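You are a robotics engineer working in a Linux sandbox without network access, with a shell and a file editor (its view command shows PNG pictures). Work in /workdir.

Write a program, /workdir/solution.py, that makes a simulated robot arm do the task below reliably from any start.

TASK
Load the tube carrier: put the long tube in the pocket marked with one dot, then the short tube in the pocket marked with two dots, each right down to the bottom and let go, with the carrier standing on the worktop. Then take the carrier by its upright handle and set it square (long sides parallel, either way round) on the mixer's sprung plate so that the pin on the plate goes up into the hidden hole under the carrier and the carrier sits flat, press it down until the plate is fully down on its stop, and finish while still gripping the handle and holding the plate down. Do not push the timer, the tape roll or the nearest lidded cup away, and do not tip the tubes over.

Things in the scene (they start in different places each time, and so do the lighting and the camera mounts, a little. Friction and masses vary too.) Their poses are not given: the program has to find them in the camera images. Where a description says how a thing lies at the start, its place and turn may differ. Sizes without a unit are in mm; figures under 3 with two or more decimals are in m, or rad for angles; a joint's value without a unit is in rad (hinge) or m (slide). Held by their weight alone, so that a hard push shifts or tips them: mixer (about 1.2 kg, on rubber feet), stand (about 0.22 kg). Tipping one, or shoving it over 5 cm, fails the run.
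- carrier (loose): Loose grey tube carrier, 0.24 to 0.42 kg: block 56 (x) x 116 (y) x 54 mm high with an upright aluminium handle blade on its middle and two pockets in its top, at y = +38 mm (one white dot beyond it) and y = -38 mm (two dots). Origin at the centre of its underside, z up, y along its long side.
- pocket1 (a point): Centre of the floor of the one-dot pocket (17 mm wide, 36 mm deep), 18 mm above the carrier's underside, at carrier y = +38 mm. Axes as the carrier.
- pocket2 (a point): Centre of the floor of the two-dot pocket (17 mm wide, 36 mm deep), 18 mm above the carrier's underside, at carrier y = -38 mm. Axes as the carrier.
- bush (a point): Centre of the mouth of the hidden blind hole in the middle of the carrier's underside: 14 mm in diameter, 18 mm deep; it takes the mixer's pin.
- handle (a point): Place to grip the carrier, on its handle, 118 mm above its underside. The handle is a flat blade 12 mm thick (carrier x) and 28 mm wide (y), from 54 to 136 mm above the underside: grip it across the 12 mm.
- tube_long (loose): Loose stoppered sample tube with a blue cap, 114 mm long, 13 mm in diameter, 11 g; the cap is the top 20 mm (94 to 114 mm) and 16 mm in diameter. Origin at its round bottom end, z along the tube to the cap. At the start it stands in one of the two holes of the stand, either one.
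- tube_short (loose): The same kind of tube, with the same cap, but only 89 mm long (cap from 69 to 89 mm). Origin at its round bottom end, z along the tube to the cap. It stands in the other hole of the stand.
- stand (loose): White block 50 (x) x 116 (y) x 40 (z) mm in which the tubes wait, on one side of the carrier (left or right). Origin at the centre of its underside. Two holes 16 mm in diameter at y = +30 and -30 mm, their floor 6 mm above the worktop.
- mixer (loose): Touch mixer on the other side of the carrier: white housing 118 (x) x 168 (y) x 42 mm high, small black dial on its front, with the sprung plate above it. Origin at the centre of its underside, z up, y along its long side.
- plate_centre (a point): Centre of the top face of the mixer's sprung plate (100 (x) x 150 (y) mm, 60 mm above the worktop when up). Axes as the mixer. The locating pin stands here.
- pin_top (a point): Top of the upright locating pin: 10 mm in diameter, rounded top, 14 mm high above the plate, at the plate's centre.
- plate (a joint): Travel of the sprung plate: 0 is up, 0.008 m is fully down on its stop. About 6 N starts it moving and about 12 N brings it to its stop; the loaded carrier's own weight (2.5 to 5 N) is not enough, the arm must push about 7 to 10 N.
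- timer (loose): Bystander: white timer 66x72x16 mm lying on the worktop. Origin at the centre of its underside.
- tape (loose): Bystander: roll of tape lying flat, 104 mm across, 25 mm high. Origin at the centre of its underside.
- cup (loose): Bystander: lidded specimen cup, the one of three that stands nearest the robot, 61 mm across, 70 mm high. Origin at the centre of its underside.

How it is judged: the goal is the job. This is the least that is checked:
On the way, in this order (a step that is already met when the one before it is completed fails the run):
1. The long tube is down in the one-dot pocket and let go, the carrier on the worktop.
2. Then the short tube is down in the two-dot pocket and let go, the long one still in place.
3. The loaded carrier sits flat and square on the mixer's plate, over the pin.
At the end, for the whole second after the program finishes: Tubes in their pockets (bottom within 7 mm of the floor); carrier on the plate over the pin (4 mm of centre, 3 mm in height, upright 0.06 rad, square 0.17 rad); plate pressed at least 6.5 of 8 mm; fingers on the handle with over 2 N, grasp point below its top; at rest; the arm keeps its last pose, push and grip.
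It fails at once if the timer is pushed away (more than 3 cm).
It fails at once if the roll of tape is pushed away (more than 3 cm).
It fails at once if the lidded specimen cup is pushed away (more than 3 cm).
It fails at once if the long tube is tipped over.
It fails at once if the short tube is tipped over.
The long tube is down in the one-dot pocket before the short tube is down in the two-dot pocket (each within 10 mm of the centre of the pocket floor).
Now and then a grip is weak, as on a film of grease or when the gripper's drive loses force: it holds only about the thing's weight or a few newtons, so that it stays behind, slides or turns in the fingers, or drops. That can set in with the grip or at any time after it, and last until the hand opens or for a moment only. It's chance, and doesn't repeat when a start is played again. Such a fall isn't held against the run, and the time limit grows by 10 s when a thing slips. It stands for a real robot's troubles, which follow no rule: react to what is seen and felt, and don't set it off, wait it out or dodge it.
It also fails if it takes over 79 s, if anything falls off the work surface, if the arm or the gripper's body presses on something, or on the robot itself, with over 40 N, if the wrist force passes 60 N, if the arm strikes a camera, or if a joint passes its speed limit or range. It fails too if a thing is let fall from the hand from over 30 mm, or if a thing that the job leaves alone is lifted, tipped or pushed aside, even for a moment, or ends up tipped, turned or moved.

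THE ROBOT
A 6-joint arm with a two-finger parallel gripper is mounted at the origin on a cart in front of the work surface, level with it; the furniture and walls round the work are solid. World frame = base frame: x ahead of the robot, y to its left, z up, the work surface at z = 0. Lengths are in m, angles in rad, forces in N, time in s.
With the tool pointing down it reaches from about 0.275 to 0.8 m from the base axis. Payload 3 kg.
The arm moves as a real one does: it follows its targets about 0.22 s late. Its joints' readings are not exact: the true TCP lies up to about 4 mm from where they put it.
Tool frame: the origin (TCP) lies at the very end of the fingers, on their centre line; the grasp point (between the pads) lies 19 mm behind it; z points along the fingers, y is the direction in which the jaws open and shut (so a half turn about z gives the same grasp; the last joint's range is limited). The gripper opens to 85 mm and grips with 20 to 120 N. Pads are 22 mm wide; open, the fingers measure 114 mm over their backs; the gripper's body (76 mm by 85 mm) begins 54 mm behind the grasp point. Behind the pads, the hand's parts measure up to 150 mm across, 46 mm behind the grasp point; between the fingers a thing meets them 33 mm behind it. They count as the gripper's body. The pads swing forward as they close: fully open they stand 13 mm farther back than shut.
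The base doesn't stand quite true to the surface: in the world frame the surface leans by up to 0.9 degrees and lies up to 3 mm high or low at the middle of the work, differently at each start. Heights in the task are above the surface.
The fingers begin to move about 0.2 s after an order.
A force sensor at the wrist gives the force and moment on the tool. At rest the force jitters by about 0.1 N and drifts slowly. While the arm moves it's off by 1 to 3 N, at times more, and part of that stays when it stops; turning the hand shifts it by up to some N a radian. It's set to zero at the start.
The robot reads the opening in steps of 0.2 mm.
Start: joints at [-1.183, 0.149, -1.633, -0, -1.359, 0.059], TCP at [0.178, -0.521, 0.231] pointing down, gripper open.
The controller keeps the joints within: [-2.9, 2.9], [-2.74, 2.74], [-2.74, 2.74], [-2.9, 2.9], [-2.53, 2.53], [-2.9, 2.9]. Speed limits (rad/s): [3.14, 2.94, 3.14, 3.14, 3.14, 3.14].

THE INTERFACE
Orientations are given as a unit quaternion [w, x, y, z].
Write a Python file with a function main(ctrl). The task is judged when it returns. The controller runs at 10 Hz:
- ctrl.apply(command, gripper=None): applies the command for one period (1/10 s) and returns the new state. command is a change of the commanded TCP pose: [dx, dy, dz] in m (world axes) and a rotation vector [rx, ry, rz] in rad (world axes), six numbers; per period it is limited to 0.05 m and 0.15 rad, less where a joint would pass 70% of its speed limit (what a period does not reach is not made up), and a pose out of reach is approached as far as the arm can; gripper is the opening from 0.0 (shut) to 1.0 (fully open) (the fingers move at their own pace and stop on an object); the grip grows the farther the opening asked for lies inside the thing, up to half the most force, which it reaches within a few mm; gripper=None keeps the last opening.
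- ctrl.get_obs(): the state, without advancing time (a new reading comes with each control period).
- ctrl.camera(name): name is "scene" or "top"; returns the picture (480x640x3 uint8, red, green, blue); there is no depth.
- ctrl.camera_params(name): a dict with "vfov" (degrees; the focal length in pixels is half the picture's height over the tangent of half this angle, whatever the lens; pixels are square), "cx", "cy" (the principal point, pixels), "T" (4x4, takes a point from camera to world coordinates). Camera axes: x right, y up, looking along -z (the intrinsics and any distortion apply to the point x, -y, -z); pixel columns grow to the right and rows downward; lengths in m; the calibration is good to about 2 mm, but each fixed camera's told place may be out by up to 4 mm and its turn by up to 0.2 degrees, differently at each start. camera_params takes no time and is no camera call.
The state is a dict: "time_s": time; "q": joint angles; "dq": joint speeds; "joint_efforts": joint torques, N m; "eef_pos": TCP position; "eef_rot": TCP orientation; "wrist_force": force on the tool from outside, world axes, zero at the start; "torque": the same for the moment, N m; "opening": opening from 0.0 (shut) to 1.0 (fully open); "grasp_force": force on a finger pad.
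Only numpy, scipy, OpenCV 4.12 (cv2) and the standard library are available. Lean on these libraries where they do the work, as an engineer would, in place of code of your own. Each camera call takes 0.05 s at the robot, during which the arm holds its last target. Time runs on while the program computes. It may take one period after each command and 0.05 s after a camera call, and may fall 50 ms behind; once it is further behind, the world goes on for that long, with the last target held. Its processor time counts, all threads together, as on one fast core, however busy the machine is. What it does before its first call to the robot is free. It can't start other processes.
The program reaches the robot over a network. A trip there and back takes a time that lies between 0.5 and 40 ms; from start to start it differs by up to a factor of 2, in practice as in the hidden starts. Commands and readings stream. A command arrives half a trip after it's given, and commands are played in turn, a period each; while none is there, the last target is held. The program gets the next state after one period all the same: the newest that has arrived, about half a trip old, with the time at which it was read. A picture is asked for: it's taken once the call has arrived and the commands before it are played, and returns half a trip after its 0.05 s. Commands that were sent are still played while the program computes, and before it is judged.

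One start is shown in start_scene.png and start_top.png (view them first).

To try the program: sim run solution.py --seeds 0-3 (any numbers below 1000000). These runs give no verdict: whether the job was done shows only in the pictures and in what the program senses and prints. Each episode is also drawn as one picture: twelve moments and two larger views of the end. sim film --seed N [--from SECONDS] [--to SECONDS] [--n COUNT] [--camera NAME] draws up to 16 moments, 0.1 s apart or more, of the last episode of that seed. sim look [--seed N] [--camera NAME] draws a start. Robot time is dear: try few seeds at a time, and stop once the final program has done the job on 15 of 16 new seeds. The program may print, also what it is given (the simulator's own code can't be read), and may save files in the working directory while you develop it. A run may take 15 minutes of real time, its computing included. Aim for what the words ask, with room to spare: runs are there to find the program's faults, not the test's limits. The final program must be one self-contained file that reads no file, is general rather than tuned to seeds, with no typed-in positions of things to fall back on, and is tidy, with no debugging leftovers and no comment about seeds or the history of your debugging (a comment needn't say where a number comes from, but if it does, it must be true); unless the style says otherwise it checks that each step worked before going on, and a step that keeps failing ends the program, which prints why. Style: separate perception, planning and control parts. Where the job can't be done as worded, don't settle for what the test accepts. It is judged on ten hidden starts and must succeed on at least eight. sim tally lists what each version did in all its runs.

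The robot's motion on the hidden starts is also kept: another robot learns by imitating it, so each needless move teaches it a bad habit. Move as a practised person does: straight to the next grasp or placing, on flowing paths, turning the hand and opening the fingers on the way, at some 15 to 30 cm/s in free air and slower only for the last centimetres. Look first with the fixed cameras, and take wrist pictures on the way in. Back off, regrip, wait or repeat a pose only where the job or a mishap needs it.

View /workdir/start_scene.png

View /workdir/start_top.png

```bash
cd /workdir; ls -la; sim --help; sim run --help; sim look --help; sim film --help; nproc; python3 -c "import sys; print(sys.version)"; pip list 2>/dev/null
```

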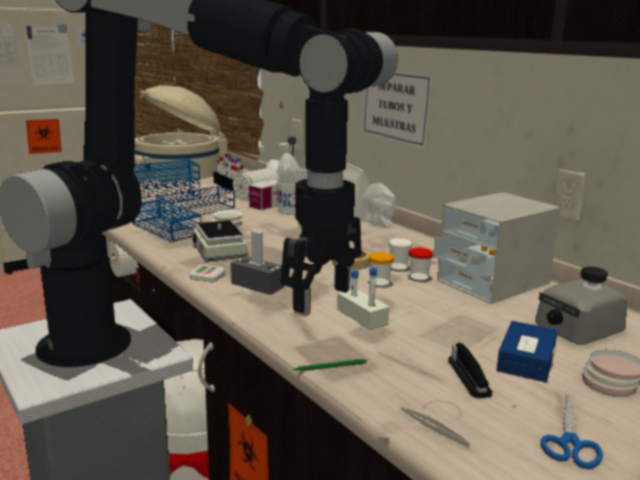

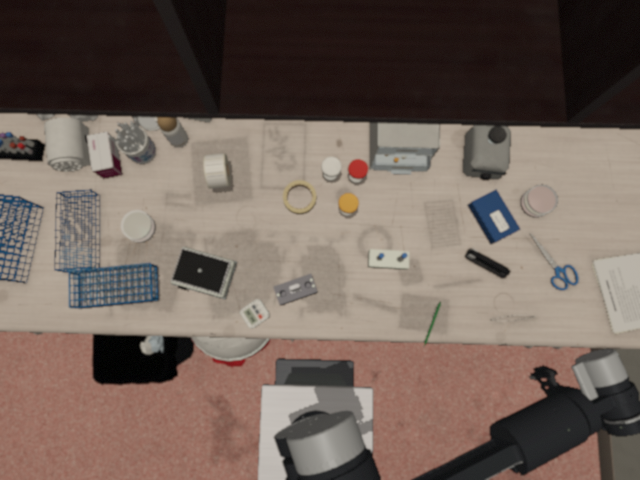

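```text
total 752
drwxr-xr-x  3 agent agent   4096 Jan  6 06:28 .
drwxr-xr-x 23 root  root    4096 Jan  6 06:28 ..
drwxr-xr-x  2 agent agent   4096 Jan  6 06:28 pics
-rw-r--r--  1 agent agent 399852 Jan  1  1970 start_scene.png
-rw-r--r--  1 agent agent 353046 Jan  1  1970 start_top.png
usage: sim [-h] {run,look,film,tally} ...

positional arguments:
  {run,look,film,tally}

options:
  -h, --help            show this help message and exit
usage: sim run [-h] [--seeds SEEDS] [--film] program

positional arguments:
  program

options:
  -h, --help     show this help message and exit
  --seeds SEEDS
  --film
usage: sim look [-h] [--seed SEED] [--camera CAMERA]

options:
  -h, --help       show this help message and exit
  --seed SEED
  --camera CAMERA
usage: sim film [-h] [--seed SEED] [--from START] [--to STOP] [--n N]
                [--camera CAMERA]

options:
  -h, --help       show this help message and exit
  --seed SEED
  --from START
  --to STOP
  --n N
  --camera CAMERA
4
3.13.15 (main, Aug  5 2026, 12:25:43) [GCC 15.3.0]
```

```bash
cd /workdir; ls pics; mkdir -p data; cat > grab.py <<'E'
import numpy as np, cv2, pickle, time, os
def main(ctrl):
    o=ctrl.get_obs(); print(o)
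    d={'obs':o}
    for c in ('scene','top'):
        d[c+'_p']=ctrl.camera_params(c); print(d[c+'_p'])
        d[c]=[ctrl.camera(c) for _ in range(3)]
    print(ctrl.get_obs()['time_s'])
    print([a for a in dir(ctrl) if not a.startswith('_')])
    n=len([f for f in os.listdir('/workdir/data') if f.startswith('s')])
    pickle.dump(d,open('/workdir/data/s%d_%d.pkl'%(n,os.getpid()),'wb'))
E
time sim run grab.py --seeds 0-1; ls data pics; time sim look --seed 2; ls pics; python3 -c "import matplotlib"; python3 -c "import cv2,scipy;print(scipy.__version__)"
```

```text
seed 0: ran (1.62 s)
  peaks (forces smoothed over 0.04 s; joint_speed as a share of its limit): {'wrist_N': 0.03, 'joint_speed': 0.0}
  printed:
    {'time_s': 0.0, 'q': array([-1.18311224e+00,  1.49594689e-01, -1.63351447e+00,  8.60587268e-05,
           -1.35950295e+00,  5.88575673e-02]), 'dq': array([ 0.00119018, -0.00073727, -0.00274806, -0.00089133, -0.00145033,
            0.00025278]), 'joint_efforts': array([-7.86011287e-02, -2.51030058e+01,  2.02187513e+01, -7.23522355e-01,
            1.07513082e-02,  1.19378539e-02]), 'eef_pos': array([ 0.17754242, -0.52030702,  0.23077054]), 'eef_rot': array([-3.07274464e-04,  8.13300428e-01, -5.81843752e-01, -4.08873165e-04]), 'wrist_force': array([0., 0., 0.]), 'torque': array([-6.11647058e-05, -8.60606952e-04,  5.20590095e-04]), 'grasp_force': 0.0, 'opening': 0.9997189695550351}
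    {'vfov': 41.45488724816108, 'cx': 325.66340560507723, 'cy': 235.30143530336795, 'T': array([[ 0.79653015,  0.21790559, -0.56396532, -0.28336921],
           [-0.60359978,  0.23300432, -0.76248036, -1.14982786],
           [-0.03474238,  0.94774793,  0.31712273,  0.57598744],
           [ 0.        ,  0.        ,  0.        ,  1.        ]])}
    {'vfov': 54.185188606843646, 'cx': 309.7917870798195, 'cy': 238.270014080433, 'T': array([[ 0.00400923,  0.98325256, -0.18220411,  0.35100184],
           [-0.99997509,  0.00288371, -0.00644176,  0.02127684],
           [-0.00580845,  0.1822254 ,  0.98323963,  1.39023826],
           [ 0.        ,  0.        ,  0.        ,  1.        ]])}
    0.3167
    ['MotionError', 'apply', 'camera', 'camera_params', 'get_obs']
seed 1: ran (1.62 s)
  peaks (forces smoothed over 0.04 s; joint_speed as a share of its limit): {'wrist_N': 0.02, 'joint_speed': 0.0}
  printed:
    {'time_s': 0.0, 'q': array([-1.18310846e+00,  1.49615030e-01, -1.63354138e+00,  6.27604674e-05,
           -1.35949560e+00,  5.89098467e-02]), 'dq': array([-7.47921551e-05,  6.09413609e-04, -2.12146707e-03,  2.43610583e-04,
            2.69132335e-03,  2.30887342e-03]), 'joint_efforts': array([  0.3181657 , -25.24884437,  25.41380798,  -0.68682128,
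             0.03492595,   0.02781039]), 'eef_pos': array([ 0.17753392, -0.52029992,  0.23074727]), 'eef_rot': array([-3.08257405e-04,  8.13287735e-01, -5.81861476e-01, -4.31829670e-04]), 'wrist_force': array([0., 0., 0.]), 'torque': array([0.00997492, 0.00664957, 0.00375866]), 'grasp_force': 0.0, 'opening': 0.9997189695550351}
    {'vfov': 41.45488724816108, 'cx': 325.66340560507723, 'cy': 235.30143530336795, 'T': array([[ 0.79799901,  0.20984138, -0.56494618, -0.26084632],
           [-0.60253248,  0.25860934, -0.75503366, -1.12669233],
           [-0.01233694,  0.94291453,  0.33280624,  0.59867808],
           [ 0.        ,  0.        ,  0.        ,  1.        ]])}
    {'vfov': 54.185188606843646, 'cx': 309.7917870798195, 'cy': 238.270014080433, 'T': array([[-0.01908495,  0.98912714, -0.14581932,  0.37010295],
           [-0.99979932, -0.01799226,  0.00880874,  0.02257602],
           [ 0.00608935,  0.14595817,  0.98927202,  1.3870919 ],
           [ 0.        ,  0.        ,  0.        ,  1.        ]])}
    0.3167
    ['MotionError', 'apply', 'camera', 'camera_params', 'get_obs']
2 run
data:
s0_864.pkl
s1_862.pkl

pics:
picture: /workdir/pics/look_1.png
look_1.png
1.16.1

real	0m6.614s
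user	0m0.025s
sys	0m0.003s

real	0m1.933s
user	0m0.025s
sys	0m0.000s
Traceback (most recent call last):
  File "<string>", line 1, in <module>
    import matplotlib
ModuleNotFoundError: No module named 'matplotlib'
```

```bash
cd /workdir; python3 -c "
import cv2,pickle,glob,numpy as np
print(cv2.imread('pics/look_1.png').shape)
rows=[]
for f in sorted(glob.glob('data/s*pkl')):
    d=pickle.load(open(f,'rb'))
    for c in ('scene','top'):
        a=np.array(d[c],float); print(c,(a[0]-a[1]).std()/1.414)
    t=d['top'][0][170:350,150:450,::-1]; s=d['scene'][0][180:360,150:450,::-1]
    cv2.imwrite(f[:-4]+'.png',np.vstack([cv2.resize(t,None,fx=4,fy=4,interpolation=cv2.INTER_CUBIC),cv2.resize(s,None,fx=4,fy=4,interpolation=cv2.INTER_CUBIC)]))
"; ls data; sim tally
```

View /workdir/pics/look_1.png

View /workdir/data/s0_864.png

View /workdir/data/s1_862.png

```text
(480, 640, 3)
scene 0.923335320033638
top 0.7837040169754086
scene 0.8455592435024597
top 0.7206586722677893
s0_864.pkl
s0_864.png
s1_862.pkl
s1_862.png
version 1, grab.py: 2 runs, on seeds 0-1; peak wrist force 0 N, highest fall 0 mm, largest shift of a thing to be left alone 0 mm
The program as it stands hasn't run.
```

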